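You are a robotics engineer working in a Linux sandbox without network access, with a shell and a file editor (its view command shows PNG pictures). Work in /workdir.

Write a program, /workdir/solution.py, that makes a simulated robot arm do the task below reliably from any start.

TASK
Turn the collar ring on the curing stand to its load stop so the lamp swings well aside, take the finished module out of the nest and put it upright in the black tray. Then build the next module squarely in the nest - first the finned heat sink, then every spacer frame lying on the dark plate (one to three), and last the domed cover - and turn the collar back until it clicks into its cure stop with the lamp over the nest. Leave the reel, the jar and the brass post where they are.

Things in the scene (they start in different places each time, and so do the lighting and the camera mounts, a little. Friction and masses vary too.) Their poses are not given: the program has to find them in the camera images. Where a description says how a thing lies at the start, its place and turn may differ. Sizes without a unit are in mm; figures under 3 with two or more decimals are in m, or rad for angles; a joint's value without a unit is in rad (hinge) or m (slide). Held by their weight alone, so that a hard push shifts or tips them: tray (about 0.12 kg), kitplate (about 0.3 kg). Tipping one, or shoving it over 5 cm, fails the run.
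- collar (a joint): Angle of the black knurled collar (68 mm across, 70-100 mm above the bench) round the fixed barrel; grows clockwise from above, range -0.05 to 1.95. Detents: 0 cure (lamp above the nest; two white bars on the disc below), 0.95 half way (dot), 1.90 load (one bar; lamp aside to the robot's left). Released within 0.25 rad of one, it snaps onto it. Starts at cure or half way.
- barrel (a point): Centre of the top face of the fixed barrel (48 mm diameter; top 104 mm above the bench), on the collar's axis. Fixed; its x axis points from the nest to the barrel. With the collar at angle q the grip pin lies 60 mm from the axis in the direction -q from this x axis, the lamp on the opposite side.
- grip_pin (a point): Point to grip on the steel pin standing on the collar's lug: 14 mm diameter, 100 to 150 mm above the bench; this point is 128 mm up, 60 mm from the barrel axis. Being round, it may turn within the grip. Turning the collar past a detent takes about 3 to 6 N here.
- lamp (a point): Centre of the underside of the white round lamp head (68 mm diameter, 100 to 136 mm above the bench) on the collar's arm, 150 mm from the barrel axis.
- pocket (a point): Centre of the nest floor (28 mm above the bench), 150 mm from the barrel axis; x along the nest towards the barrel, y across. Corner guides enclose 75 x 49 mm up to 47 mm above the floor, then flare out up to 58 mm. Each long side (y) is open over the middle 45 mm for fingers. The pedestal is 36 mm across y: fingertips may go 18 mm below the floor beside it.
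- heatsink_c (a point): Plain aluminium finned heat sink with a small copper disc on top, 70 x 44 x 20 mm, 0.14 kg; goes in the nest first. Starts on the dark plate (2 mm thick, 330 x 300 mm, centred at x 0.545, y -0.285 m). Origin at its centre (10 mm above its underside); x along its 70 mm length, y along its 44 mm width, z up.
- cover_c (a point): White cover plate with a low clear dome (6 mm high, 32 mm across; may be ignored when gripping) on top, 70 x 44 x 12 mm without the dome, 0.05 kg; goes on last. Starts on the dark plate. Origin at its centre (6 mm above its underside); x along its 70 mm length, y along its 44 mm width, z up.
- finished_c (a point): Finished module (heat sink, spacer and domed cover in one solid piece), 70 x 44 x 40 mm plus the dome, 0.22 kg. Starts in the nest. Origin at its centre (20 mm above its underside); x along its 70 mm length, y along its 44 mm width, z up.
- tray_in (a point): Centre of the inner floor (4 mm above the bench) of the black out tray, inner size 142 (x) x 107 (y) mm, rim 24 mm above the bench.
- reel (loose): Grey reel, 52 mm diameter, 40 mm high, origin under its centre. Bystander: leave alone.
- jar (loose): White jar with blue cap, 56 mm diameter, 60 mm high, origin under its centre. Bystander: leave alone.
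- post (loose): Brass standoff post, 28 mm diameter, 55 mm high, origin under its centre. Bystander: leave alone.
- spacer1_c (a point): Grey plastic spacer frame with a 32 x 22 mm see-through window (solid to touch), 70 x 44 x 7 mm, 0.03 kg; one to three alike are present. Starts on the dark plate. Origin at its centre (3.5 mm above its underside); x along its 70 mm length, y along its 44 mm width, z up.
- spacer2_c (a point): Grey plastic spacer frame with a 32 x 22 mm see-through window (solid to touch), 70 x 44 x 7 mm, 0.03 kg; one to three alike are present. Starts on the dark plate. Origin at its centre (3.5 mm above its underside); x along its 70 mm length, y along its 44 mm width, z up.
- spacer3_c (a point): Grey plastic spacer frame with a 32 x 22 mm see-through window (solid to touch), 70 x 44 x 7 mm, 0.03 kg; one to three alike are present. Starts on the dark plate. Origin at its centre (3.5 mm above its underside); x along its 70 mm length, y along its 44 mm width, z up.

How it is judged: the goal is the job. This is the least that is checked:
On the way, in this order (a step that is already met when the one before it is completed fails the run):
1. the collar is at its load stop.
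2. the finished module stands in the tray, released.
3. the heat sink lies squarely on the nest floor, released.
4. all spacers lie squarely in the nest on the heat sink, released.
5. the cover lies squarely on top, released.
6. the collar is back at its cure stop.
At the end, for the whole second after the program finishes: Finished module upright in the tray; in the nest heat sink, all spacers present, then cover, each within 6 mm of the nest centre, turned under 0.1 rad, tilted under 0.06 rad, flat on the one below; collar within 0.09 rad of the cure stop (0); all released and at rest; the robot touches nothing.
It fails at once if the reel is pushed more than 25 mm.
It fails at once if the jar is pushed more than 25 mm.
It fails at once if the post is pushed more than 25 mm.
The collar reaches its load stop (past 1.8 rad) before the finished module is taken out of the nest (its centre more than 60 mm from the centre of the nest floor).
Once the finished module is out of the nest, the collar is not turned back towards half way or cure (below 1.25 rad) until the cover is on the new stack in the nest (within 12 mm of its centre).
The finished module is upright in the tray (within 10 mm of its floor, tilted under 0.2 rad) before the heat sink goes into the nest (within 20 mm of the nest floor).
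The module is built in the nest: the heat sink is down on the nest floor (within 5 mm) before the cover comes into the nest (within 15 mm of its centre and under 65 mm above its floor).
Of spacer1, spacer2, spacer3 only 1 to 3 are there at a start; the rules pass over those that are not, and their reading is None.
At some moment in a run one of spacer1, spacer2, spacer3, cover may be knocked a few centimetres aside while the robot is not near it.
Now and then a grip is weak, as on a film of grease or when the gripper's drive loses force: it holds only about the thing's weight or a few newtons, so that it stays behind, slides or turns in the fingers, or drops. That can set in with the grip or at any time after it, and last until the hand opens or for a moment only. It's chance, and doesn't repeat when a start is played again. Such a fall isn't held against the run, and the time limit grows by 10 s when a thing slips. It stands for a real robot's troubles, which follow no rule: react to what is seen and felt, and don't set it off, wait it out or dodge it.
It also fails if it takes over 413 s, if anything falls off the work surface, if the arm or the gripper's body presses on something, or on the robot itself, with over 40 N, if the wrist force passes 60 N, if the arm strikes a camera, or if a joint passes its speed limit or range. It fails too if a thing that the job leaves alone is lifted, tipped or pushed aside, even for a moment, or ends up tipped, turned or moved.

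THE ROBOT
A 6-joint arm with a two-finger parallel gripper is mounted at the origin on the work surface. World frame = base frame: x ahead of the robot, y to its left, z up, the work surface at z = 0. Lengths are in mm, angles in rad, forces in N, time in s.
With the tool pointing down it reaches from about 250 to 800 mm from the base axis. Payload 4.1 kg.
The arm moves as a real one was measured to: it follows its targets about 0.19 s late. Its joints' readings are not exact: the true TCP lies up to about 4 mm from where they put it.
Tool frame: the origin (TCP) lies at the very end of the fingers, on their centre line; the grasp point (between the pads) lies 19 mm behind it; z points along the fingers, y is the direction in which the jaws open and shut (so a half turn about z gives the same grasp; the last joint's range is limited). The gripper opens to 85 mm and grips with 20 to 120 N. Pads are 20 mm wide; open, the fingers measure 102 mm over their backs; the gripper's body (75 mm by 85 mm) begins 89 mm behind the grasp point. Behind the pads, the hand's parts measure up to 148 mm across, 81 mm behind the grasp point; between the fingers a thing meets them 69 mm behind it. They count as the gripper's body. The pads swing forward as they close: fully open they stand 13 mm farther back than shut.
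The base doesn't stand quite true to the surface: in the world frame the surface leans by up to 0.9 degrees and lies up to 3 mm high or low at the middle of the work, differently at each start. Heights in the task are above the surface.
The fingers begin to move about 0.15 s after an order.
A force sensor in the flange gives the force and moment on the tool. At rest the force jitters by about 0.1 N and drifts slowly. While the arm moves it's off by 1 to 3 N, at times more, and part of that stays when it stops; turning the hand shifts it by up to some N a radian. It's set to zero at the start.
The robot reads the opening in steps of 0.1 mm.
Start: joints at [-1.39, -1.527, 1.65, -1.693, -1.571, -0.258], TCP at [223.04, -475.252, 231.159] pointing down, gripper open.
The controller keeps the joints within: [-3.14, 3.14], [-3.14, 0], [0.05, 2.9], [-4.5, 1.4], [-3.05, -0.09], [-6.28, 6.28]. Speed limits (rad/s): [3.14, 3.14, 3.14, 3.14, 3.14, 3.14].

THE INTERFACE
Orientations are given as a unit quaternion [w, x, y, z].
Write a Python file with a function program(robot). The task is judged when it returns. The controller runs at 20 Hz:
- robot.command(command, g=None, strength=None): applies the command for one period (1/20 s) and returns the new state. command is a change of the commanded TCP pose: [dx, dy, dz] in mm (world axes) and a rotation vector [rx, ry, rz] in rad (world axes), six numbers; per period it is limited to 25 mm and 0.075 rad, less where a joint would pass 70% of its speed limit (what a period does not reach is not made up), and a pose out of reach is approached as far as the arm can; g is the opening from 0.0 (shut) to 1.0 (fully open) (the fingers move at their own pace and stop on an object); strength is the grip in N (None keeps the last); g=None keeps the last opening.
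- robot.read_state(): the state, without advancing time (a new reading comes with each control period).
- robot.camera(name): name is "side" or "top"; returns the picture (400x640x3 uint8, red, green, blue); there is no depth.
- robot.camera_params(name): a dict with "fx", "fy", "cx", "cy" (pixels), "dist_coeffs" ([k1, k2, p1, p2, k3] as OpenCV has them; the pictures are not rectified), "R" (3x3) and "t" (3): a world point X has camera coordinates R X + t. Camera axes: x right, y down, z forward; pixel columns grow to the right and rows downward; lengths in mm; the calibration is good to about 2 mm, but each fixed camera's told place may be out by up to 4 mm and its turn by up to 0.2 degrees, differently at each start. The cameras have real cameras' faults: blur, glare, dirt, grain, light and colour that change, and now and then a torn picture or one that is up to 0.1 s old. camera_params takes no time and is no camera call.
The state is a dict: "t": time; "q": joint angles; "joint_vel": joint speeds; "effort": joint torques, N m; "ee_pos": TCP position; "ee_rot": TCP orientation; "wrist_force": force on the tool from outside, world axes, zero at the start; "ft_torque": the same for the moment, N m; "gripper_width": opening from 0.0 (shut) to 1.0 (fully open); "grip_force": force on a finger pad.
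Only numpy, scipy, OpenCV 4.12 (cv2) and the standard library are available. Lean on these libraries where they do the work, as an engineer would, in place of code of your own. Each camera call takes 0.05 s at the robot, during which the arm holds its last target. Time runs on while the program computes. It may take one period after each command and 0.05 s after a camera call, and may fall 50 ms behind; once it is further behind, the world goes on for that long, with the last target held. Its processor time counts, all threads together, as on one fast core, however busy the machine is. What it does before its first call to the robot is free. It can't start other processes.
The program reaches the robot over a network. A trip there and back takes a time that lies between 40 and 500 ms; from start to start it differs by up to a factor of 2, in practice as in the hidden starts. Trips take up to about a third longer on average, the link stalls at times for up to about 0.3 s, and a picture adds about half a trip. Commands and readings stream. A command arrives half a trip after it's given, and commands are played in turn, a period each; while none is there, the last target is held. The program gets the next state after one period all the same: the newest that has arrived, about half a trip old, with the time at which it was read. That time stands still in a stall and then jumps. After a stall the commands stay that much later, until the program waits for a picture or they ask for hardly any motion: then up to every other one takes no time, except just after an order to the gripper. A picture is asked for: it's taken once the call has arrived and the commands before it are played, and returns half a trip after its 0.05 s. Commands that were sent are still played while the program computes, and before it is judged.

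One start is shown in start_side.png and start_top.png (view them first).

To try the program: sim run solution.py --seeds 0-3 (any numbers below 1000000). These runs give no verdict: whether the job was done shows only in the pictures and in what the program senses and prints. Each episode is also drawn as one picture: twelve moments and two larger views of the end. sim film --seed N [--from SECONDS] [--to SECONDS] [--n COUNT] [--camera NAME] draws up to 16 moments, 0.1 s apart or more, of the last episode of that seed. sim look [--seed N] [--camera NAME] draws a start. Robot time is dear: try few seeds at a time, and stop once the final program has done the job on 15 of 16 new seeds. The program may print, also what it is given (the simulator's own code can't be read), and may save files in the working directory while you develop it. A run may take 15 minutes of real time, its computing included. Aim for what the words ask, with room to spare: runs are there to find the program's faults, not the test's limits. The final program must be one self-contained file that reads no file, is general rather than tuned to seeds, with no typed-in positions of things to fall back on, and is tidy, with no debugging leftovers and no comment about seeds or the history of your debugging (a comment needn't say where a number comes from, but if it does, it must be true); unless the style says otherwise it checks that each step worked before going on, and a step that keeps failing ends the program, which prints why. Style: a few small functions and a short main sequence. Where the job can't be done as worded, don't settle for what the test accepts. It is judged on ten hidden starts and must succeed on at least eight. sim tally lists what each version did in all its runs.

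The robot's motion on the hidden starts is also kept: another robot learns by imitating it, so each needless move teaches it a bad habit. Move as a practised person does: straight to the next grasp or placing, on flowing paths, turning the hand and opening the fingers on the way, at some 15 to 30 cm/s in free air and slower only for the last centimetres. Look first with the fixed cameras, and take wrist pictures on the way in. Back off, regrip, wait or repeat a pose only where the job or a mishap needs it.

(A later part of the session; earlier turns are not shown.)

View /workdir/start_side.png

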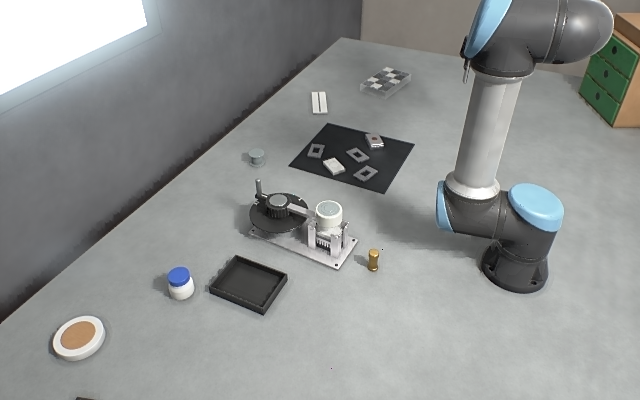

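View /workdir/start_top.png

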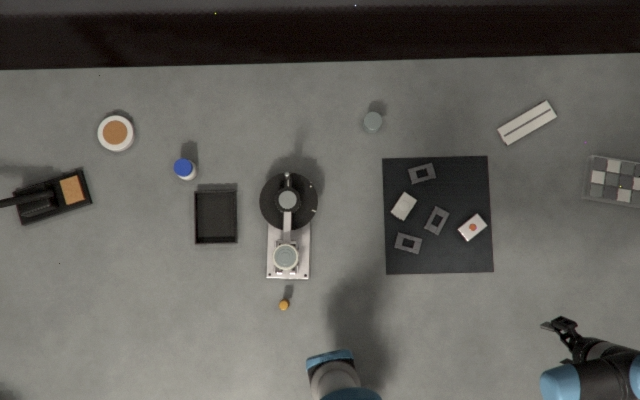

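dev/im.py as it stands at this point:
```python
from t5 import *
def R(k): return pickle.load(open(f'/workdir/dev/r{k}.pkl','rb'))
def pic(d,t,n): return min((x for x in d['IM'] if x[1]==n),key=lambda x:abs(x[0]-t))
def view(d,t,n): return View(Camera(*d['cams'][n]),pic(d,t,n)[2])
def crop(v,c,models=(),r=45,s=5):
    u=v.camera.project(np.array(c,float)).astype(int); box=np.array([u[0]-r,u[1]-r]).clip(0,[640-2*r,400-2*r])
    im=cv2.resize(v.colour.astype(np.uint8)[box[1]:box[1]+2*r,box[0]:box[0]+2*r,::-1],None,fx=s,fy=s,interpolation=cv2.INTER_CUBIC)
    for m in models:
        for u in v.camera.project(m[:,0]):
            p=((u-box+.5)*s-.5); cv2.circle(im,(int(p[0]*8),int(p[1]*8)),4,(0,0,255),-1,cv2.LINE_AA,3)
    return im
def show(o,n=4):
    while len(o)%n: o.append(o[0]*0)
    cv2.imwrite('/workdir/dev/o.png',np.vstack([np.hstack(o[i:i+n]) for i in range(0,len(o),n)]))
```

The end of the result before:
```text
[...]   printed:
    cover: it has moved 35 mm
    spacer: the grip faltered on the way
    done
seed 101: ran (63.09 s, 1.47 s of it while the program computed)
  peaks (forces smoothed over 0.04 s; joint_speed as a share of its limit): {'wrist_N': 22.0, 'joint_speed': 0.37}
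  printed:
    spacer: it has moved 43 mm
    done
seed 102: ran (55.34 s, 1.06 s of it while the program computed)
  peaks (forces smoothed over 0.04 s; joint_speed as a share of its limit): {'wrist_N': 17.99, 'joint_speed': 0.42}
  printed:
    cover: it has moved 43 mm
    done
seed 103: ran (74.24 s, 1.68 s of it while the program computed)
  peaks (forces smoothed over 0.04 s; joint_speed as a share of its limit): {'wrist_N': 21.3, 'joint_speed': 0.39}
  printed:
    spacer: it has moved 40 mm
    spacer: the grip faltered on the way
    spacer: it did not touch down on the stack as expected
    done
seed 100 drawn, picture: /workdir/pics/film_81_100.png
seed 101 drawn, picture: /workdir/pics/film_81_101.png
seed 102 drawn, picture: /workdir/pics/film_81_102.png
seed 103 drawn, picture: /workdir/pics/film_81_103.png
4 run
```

```bash
cd /workdir; cat > dev/ends.py <<'E'
import sys,glob,cv2,numpy as np,os
o=[]
for k in sys.argv[1:]:
    f=max(glob.glob(f'/workdir/pics/film_*_{k}.png'),key=os.path.getmtime); im=cv2.imread(f)
    a=im[675+110:675+340,110:500]; b=im[675+130:675+360,600+130:600+430]
    t=cv2.resize(np.hstack([a,b]),None,fx=1.4,fy=1.4,interpolation=cv2.INTER_CUBIC); cv2.putText(t,k,(5,20),0,.7,(0,255,255),2); o.append(t)
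if len(o)%2: o.append(o[0]*0)
cv2.imwrite('/workdir/dev/o.png',np.vstack([np.hstack(o[i:i+2]) for i in range(0,len(o),2)]))
E
python3 dev/ends.py 100 101 102 103; sim film --seed 103 --from 38 --to 68 --n 16
```

View /workdir/dev/o.png

```text
picture: /workdir/pics/part_1_103.png
```

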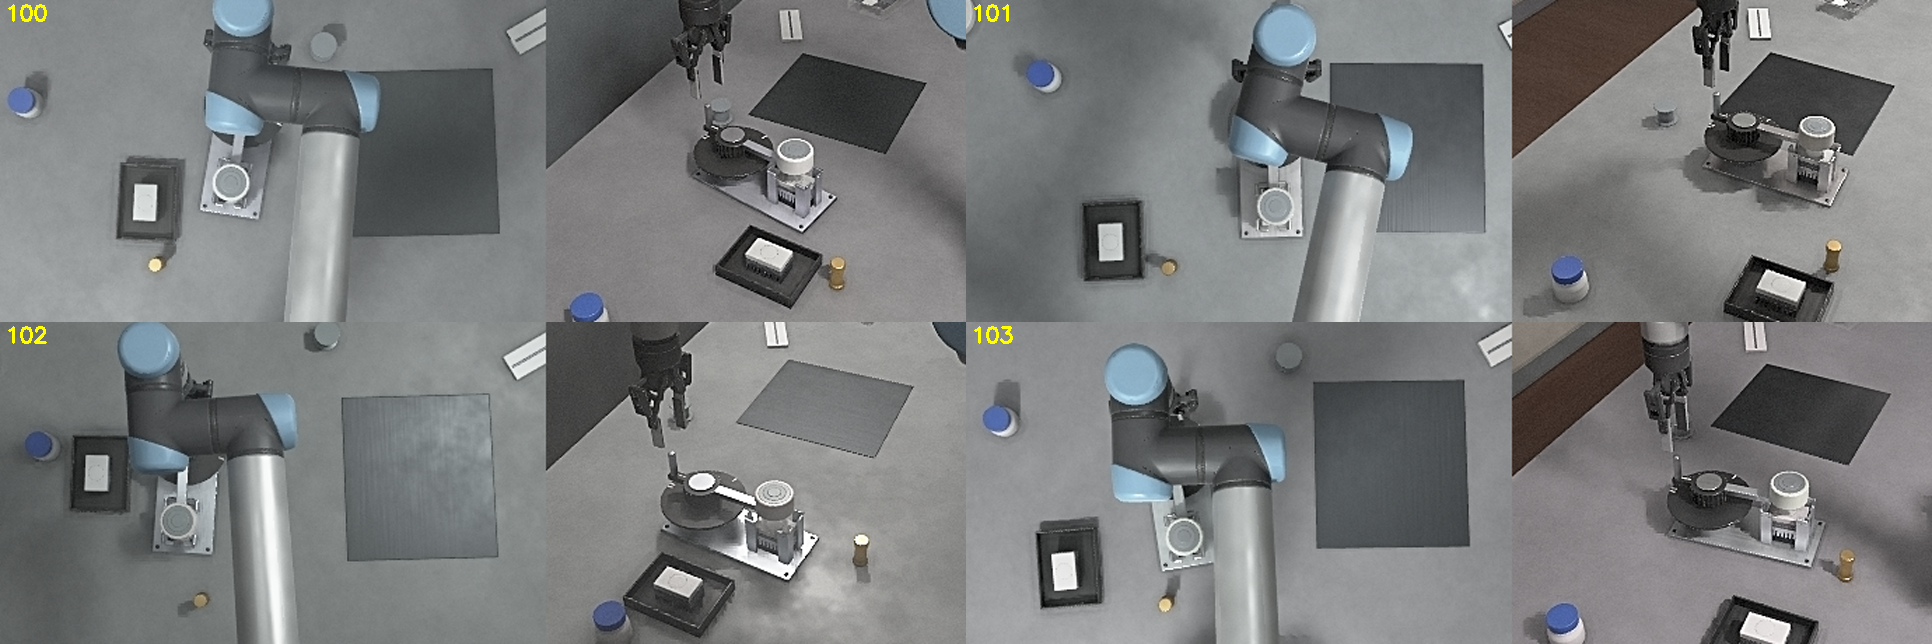

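```bash
cd /workdir; sim run solution.py --seeds 104-109 | grep -v drawn; python3 dev/ends.py 104 105 106 107 108 109
```

View /workdir/dev/o.png

```text
seed 104: ran (73.58 s, 0.85 s of it while the program computed)
  peaks (forces smoothed over 0.04 s; joint_speed as a share of its limit): {'wrist_N': 22.31, 'joint_speed': 0.42}
  printed:
    done
seed 105: ran (79.7 s, 0.79 s of it while the program computed)
  peaks (forces smoothed over 0.04 s; joint_speed as a share of its limit): {'wrist_N': 18.91, 'joint_speed': 0.5}
  printed:
    spacer: it has moved 46 mm
    done
seed 106: ran (57.23 s, 1.28 s of it while the program computed)
  peaks (forces smoothed over 0.04 s; joint_speed as a share of its limit): {'wrist_N': 24.27, 'joint_speed': 0.47}
  printed:
    done
seed 107: ran (71.88 s, 0.85 s of it while the program computed)
  peaks (forces smoothed over 0.04 s; joint_speed as a share of its limit): {'wrist_N': 20.2, 'joint_speed': 0.5}
  printed:
    done
seed 108: ran (69.74 s, 0.57 s of it while the program computed)
  peaks (forces smoothed over 0.04 s; joint_speed as a share of its limit): {'wrist_N': 21.53, 'joint_speed': 0.42}
  printed:
    spacer: it slipped out of the fingers
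    done
seed 109: ran (71.8 s, 0.51 s of it while the program computed)
  peaks (forces smoothed over 0.04 s; joint_speed as a share of its limit): {'wrist_N': 24.7, 'joint_speed': 0.42}
  printed:
    done
6 run
```

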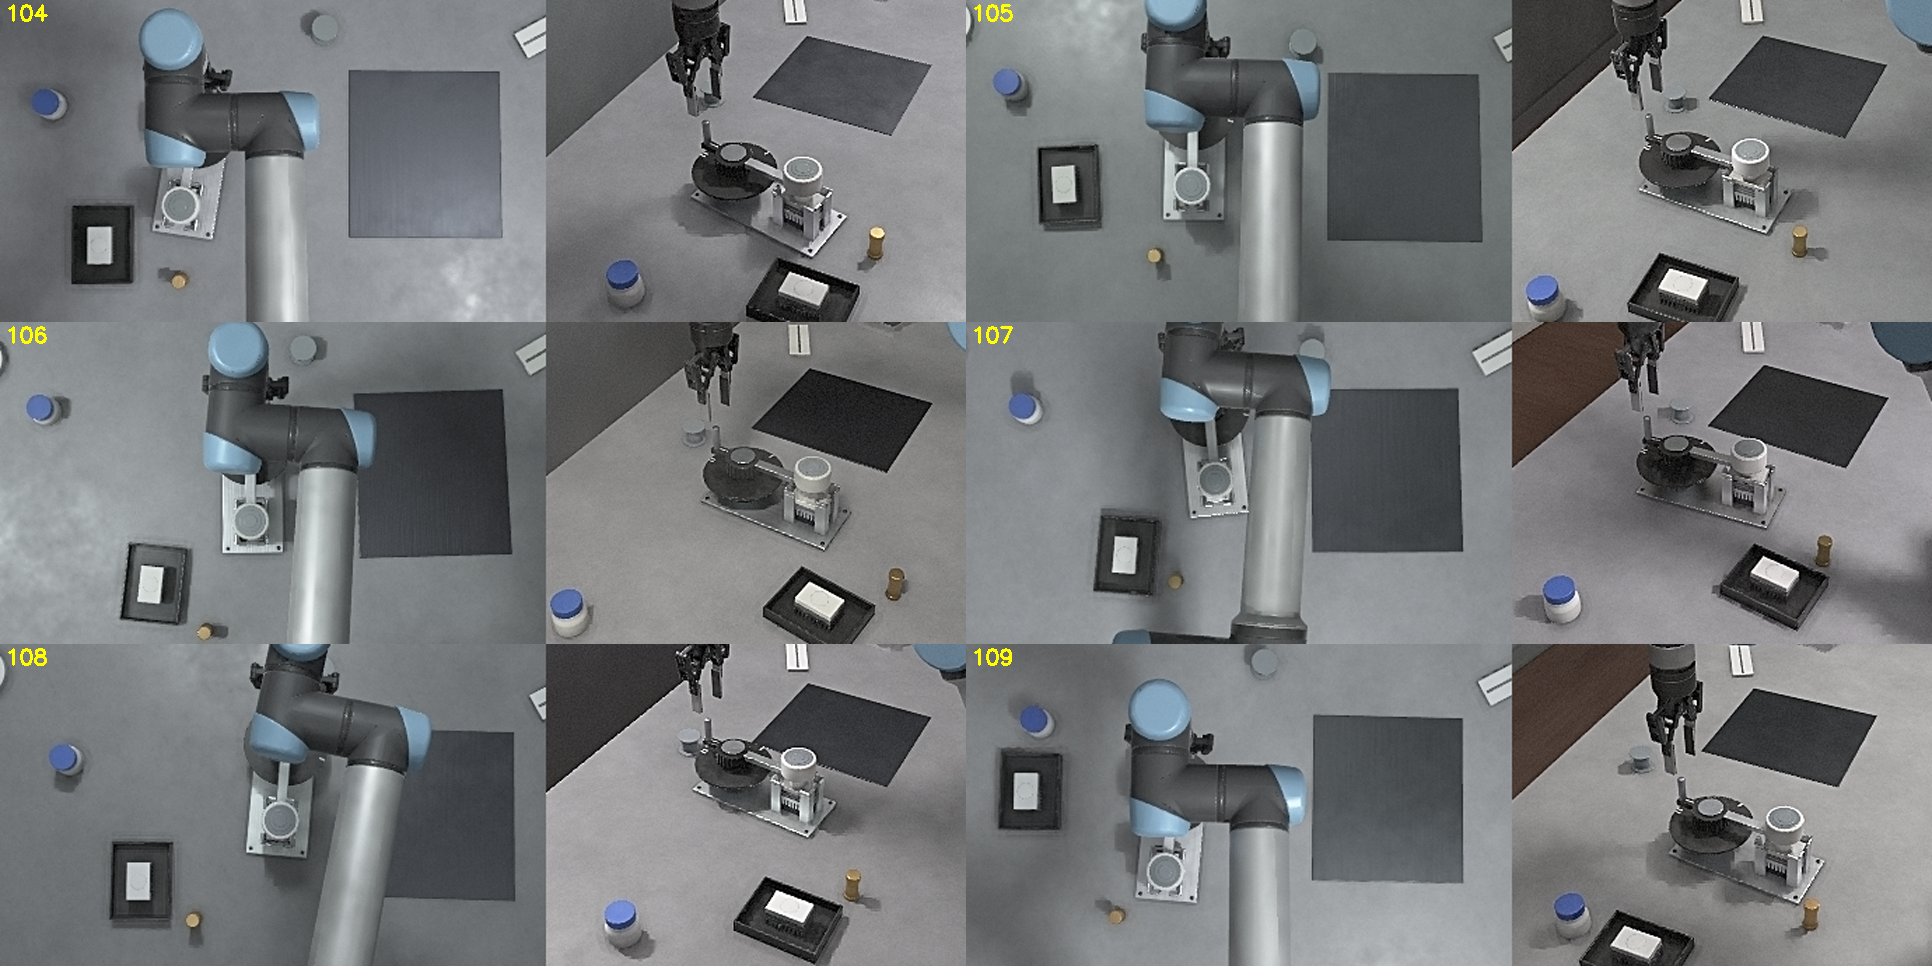

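```bash
cd /workdir; sim run solution.py --seeds 110-115 | grep -v drawn; python3 dev/ends.py 110 111 112 113 114 115
```

View /workdir/dev/o.png

```text
seed 110: ran (70.55 s, 0.68 s of it while the program computed)
  peaks (forces smoothed over 0.04 s; joint_speed as a share of its limit): {'wrist_N': 16.9, 'joint_speed': 0.41}
  printed:
    done
seed 111: ran (54.36 s, 1.07 s of it while the program computed)
  peaks (forces smoothed over 0.04 s; joint_speed as a share of its limit): {'wrist_N': 21.29, 'joint_speed': 0.37}
  printed:
    spacer: it has moved 70 mm
    done
seed 112: ran (69.33 s, 0.96 s of it while the program computed)
  peaks (forces smoothed over 0.04 s; joint_speed as a share of its limit): {'wrist_N': 20.41, 'joint_speed': 0.4}
  printed:
    done
seed 113: ran (76.19 s, 0.91 s of it while the program computed)
  peaks (forces smoothed over 0.04 s; joint_speed as a share of its limit): {'wrist_N': 19.79, 'joint_speed': 0.39}
  printed:
    done
seed 114: ran (66.02 s, 0.7 s of it while the program computed)
  peaks (forces smoothed over 0.04 s; joint_speed as a share of its limit): {'wrist_N': 16.55, 'joint_speed': 0.37}
  printed:
    module: it slipped out of the fingers
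    module: it slipped out of the fingers
    spacer: it has moved 63 mm
    done
seed 115: ran (82.45 s, 0.42 s of it while the program computed)
  peaks (forces smoothed over 0.04 s; joint_speed as a share of its limit): {'wrist_N': 23.0, 'joint_speed': 0.4}
  printed:
    spacer: it has moved 53 mm
    cover: the grip faltered on the way
    cover: it did not touch down on the stack as expected
    done
6 run
```

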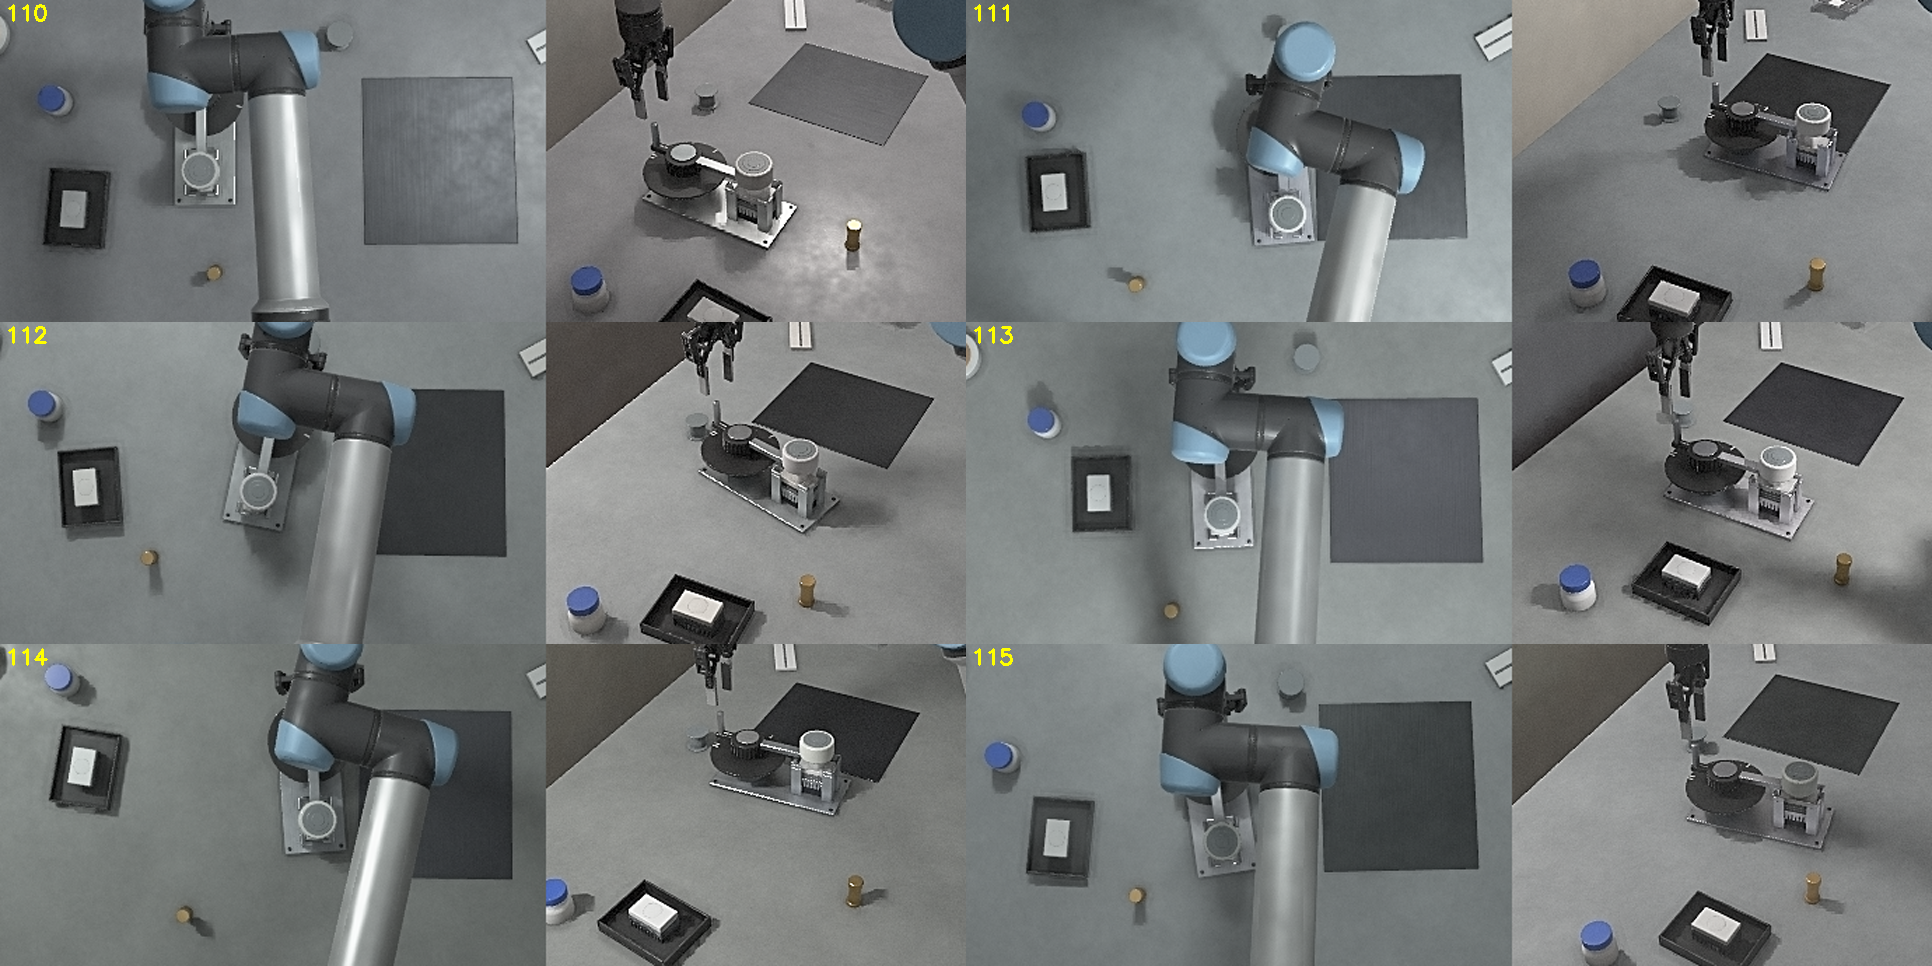

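```bash
cd /workdir; sim film --seed 114 --from 8 --to 25 --n 12; sim film --seed 108 --from 27 --to 63 --n 16; sim film --seed 115 --from 64 --to 79 --n 8; sim tally | tail -8; grep -nE 'seed|debug|open\(' solution.py
```

```text
picture: /workdir/pics/part_2_114.png
picture: /workdir/pics/part_3_108.png
picture: /workdir/pics/part_4_115.png
version 8, dev/run.py: 1 runs, on seeds 8; peak wrist force 14 N, highest fall 38 mm, largest shift of a thing to be left alone 0 mm
version 9, dev/run.py: 1 runs, on seeds 13; peak wrist force 7 N, highest fall 78 mm, largest shift of a thing to be left alone 0 mm
version 10, dev/run.py: 1 runs, on seeds 8; peak wrist force 37 N, highest fall 64 mm, largest shift of a thing to be left alone 2 mm
version 11, dev/run.py: 1 runs, on seeds 13; peak wrist force 34 N, highest fall 68 mm, largest shift of a thing to be left alone 1 mm
version 12, dev/run.py: 1 runs, on seeds 5; peak wrist force 41 N, highest fall 35 mm, largest shift of a thing to be left alone 0 mm
version 13, dev/run.py: 1 runs, on seeds 5; peak wrist force 19 N, highest fall 29 mm, largest shift of a thing to be left alone 0 mm
version 14, dev/run.py: 1 runs, on seeds 10; peak wrist force 19 N, highest fall 16 mm, largest shift of a thing to be left alone 0 mm
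version 15, solution.py as it stands: 16 runs, on seeds 100-115; peak wrist force 25 N, highest fall 0 mm, largest shift of a thing to be left alone 2 mm
```

View /workdir/pics/part_2_114.png

View /workdir/pics/part_3_108.png

View /workdir/pics/part_4_115.png

```bash
cd /workdir && sim tally | tail -40; wc -l solution.py
```

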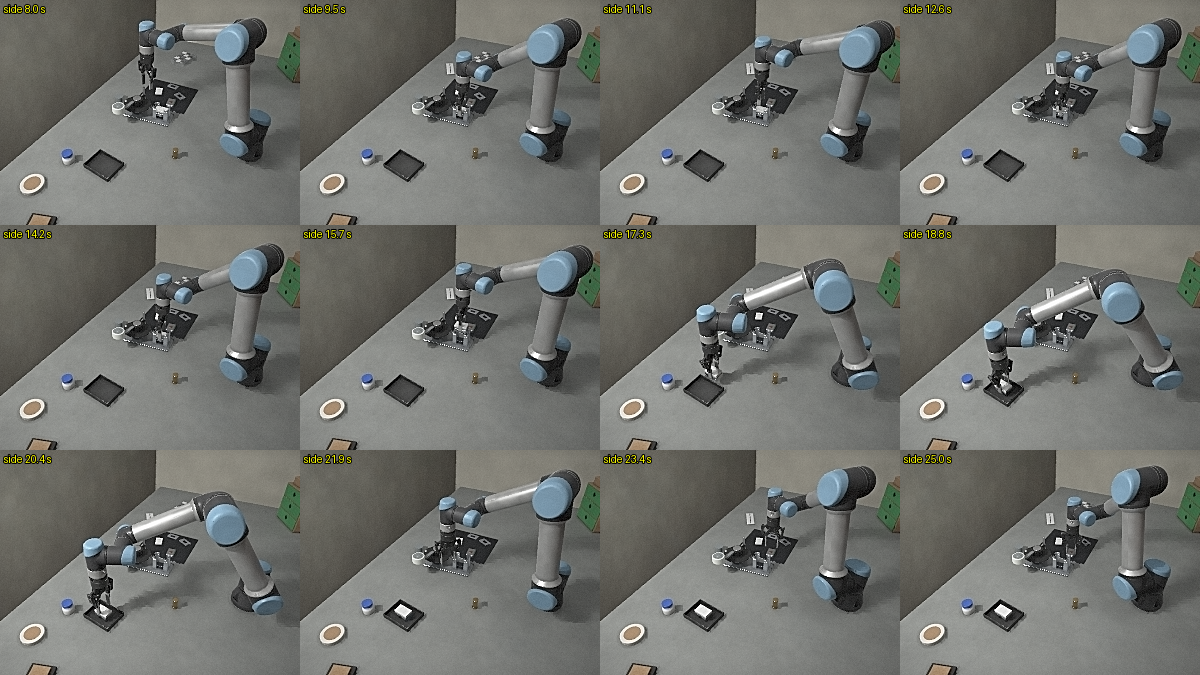

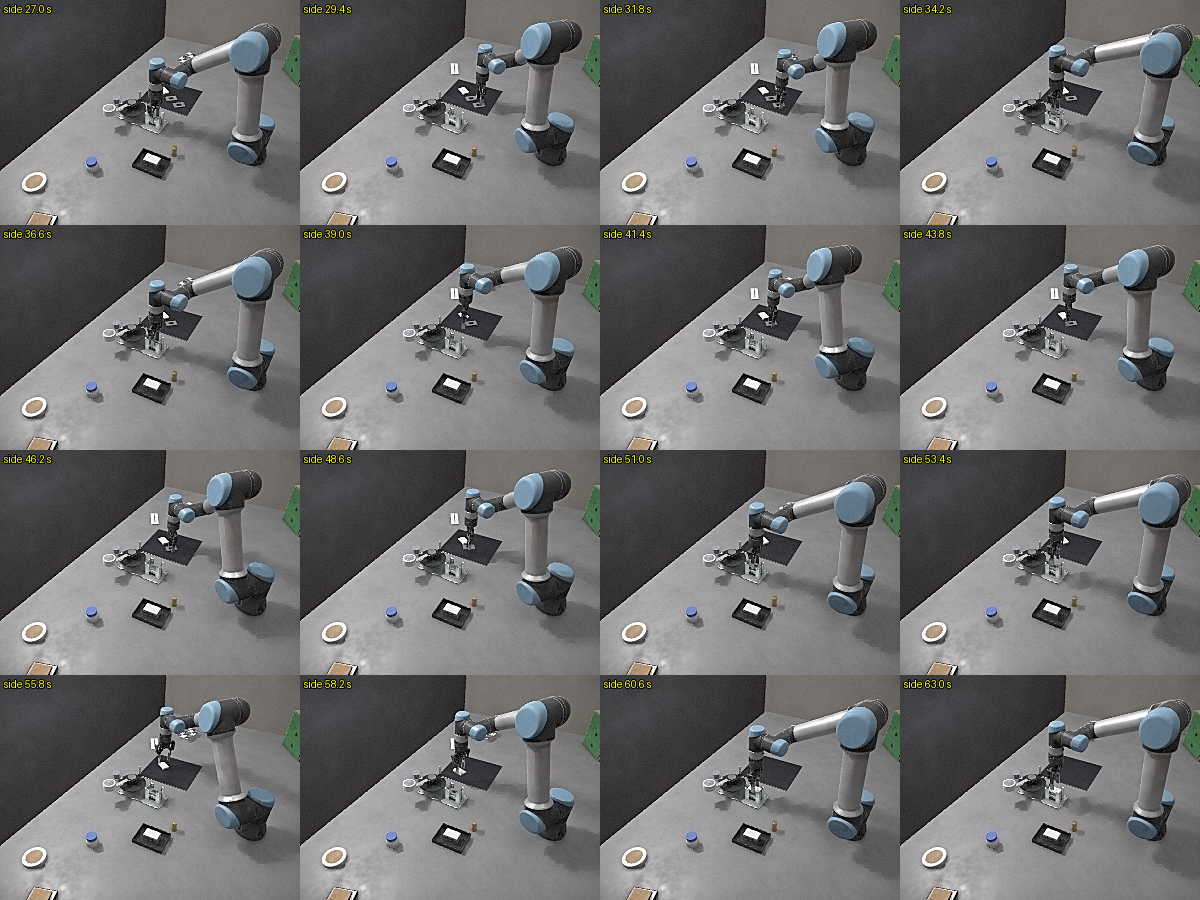

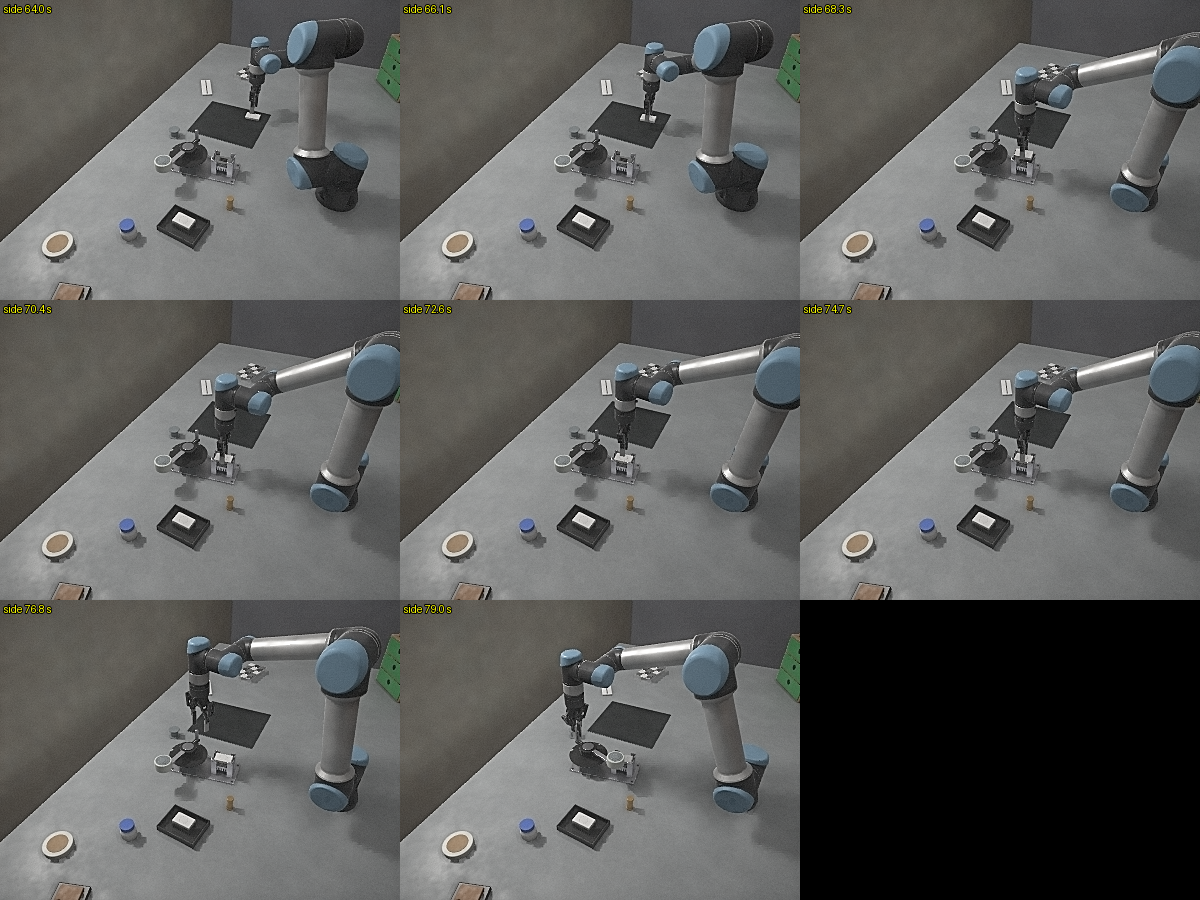

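```text
versions 1-3: 59 runs
version 4, dev/run.py: 2 runs, on seeds 1-2; peak wrist force 30 N, highest fall 0 mm, largest shift of a thing to be left alone 1 mm
version 5, dev/run.py: 5 runs, on seeds 11-15; peak wrist force 25 N, highest fall 0 mm, largest shift of a thing to be left alone 1 mm
version 6, dev/run.py: 3 runs, on seeds 1,4,12; peak wrist force 25 N, highest fall 0 mm, largest shift of a thing to be left alone 1 mm
version 7, dev/run.py: 1 runs, on seeds 6; peak wrist force 21 N, highest fall 53 mm, largest shift of a thing to be left alone 2 mm
version 8, dev/run.py: 1 runs, on seeds 8; peak wrist force 14 N, highest fall 38 mm, largest shift of a thing to be left alone 0 mm
version 9, dev/run.py: 1 runs, on seeds 13; peak wrist force 7 N, highest fall 78 mm, largest shift of a thing to be left alone 0 mm
version 10, dev/run.py: 1 runs, on seeds 8; peak wrist force 37 N, highest fall 64 mm, largest shift of a thing to be left alone 2 mm
version 11, dev/run.py: 1 runs, on seeds 13; peak wrist force 34 N, highest fall 68 mm, largest shift of a thing to be left alone 1 mm
version 12, dev/run.py: 1 runs, on seeds 5; peak wrist force 41 N, highest fall 35 mm, largest shift of a thing to be left alone 0 mm
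version 13, dev/run.py: 1 runs, on seeds 5; peak wrist force 19 N, highest fall 29 mm, largest shift of a thing to be left alone 0 mm
version 14, dev/run.py: 1 runs, on seeds 10; peak wrist force 19 N, highest fall 16 mm, largest shift of a thing to be left alone 0 mm
version 15, solution.py as it stands: 16 runs, on seeds 100-115; peak wrist force 25 N, highest fall 0 mm, largest shift of a thing to be left alone 2 mm
1042 solution.py
```

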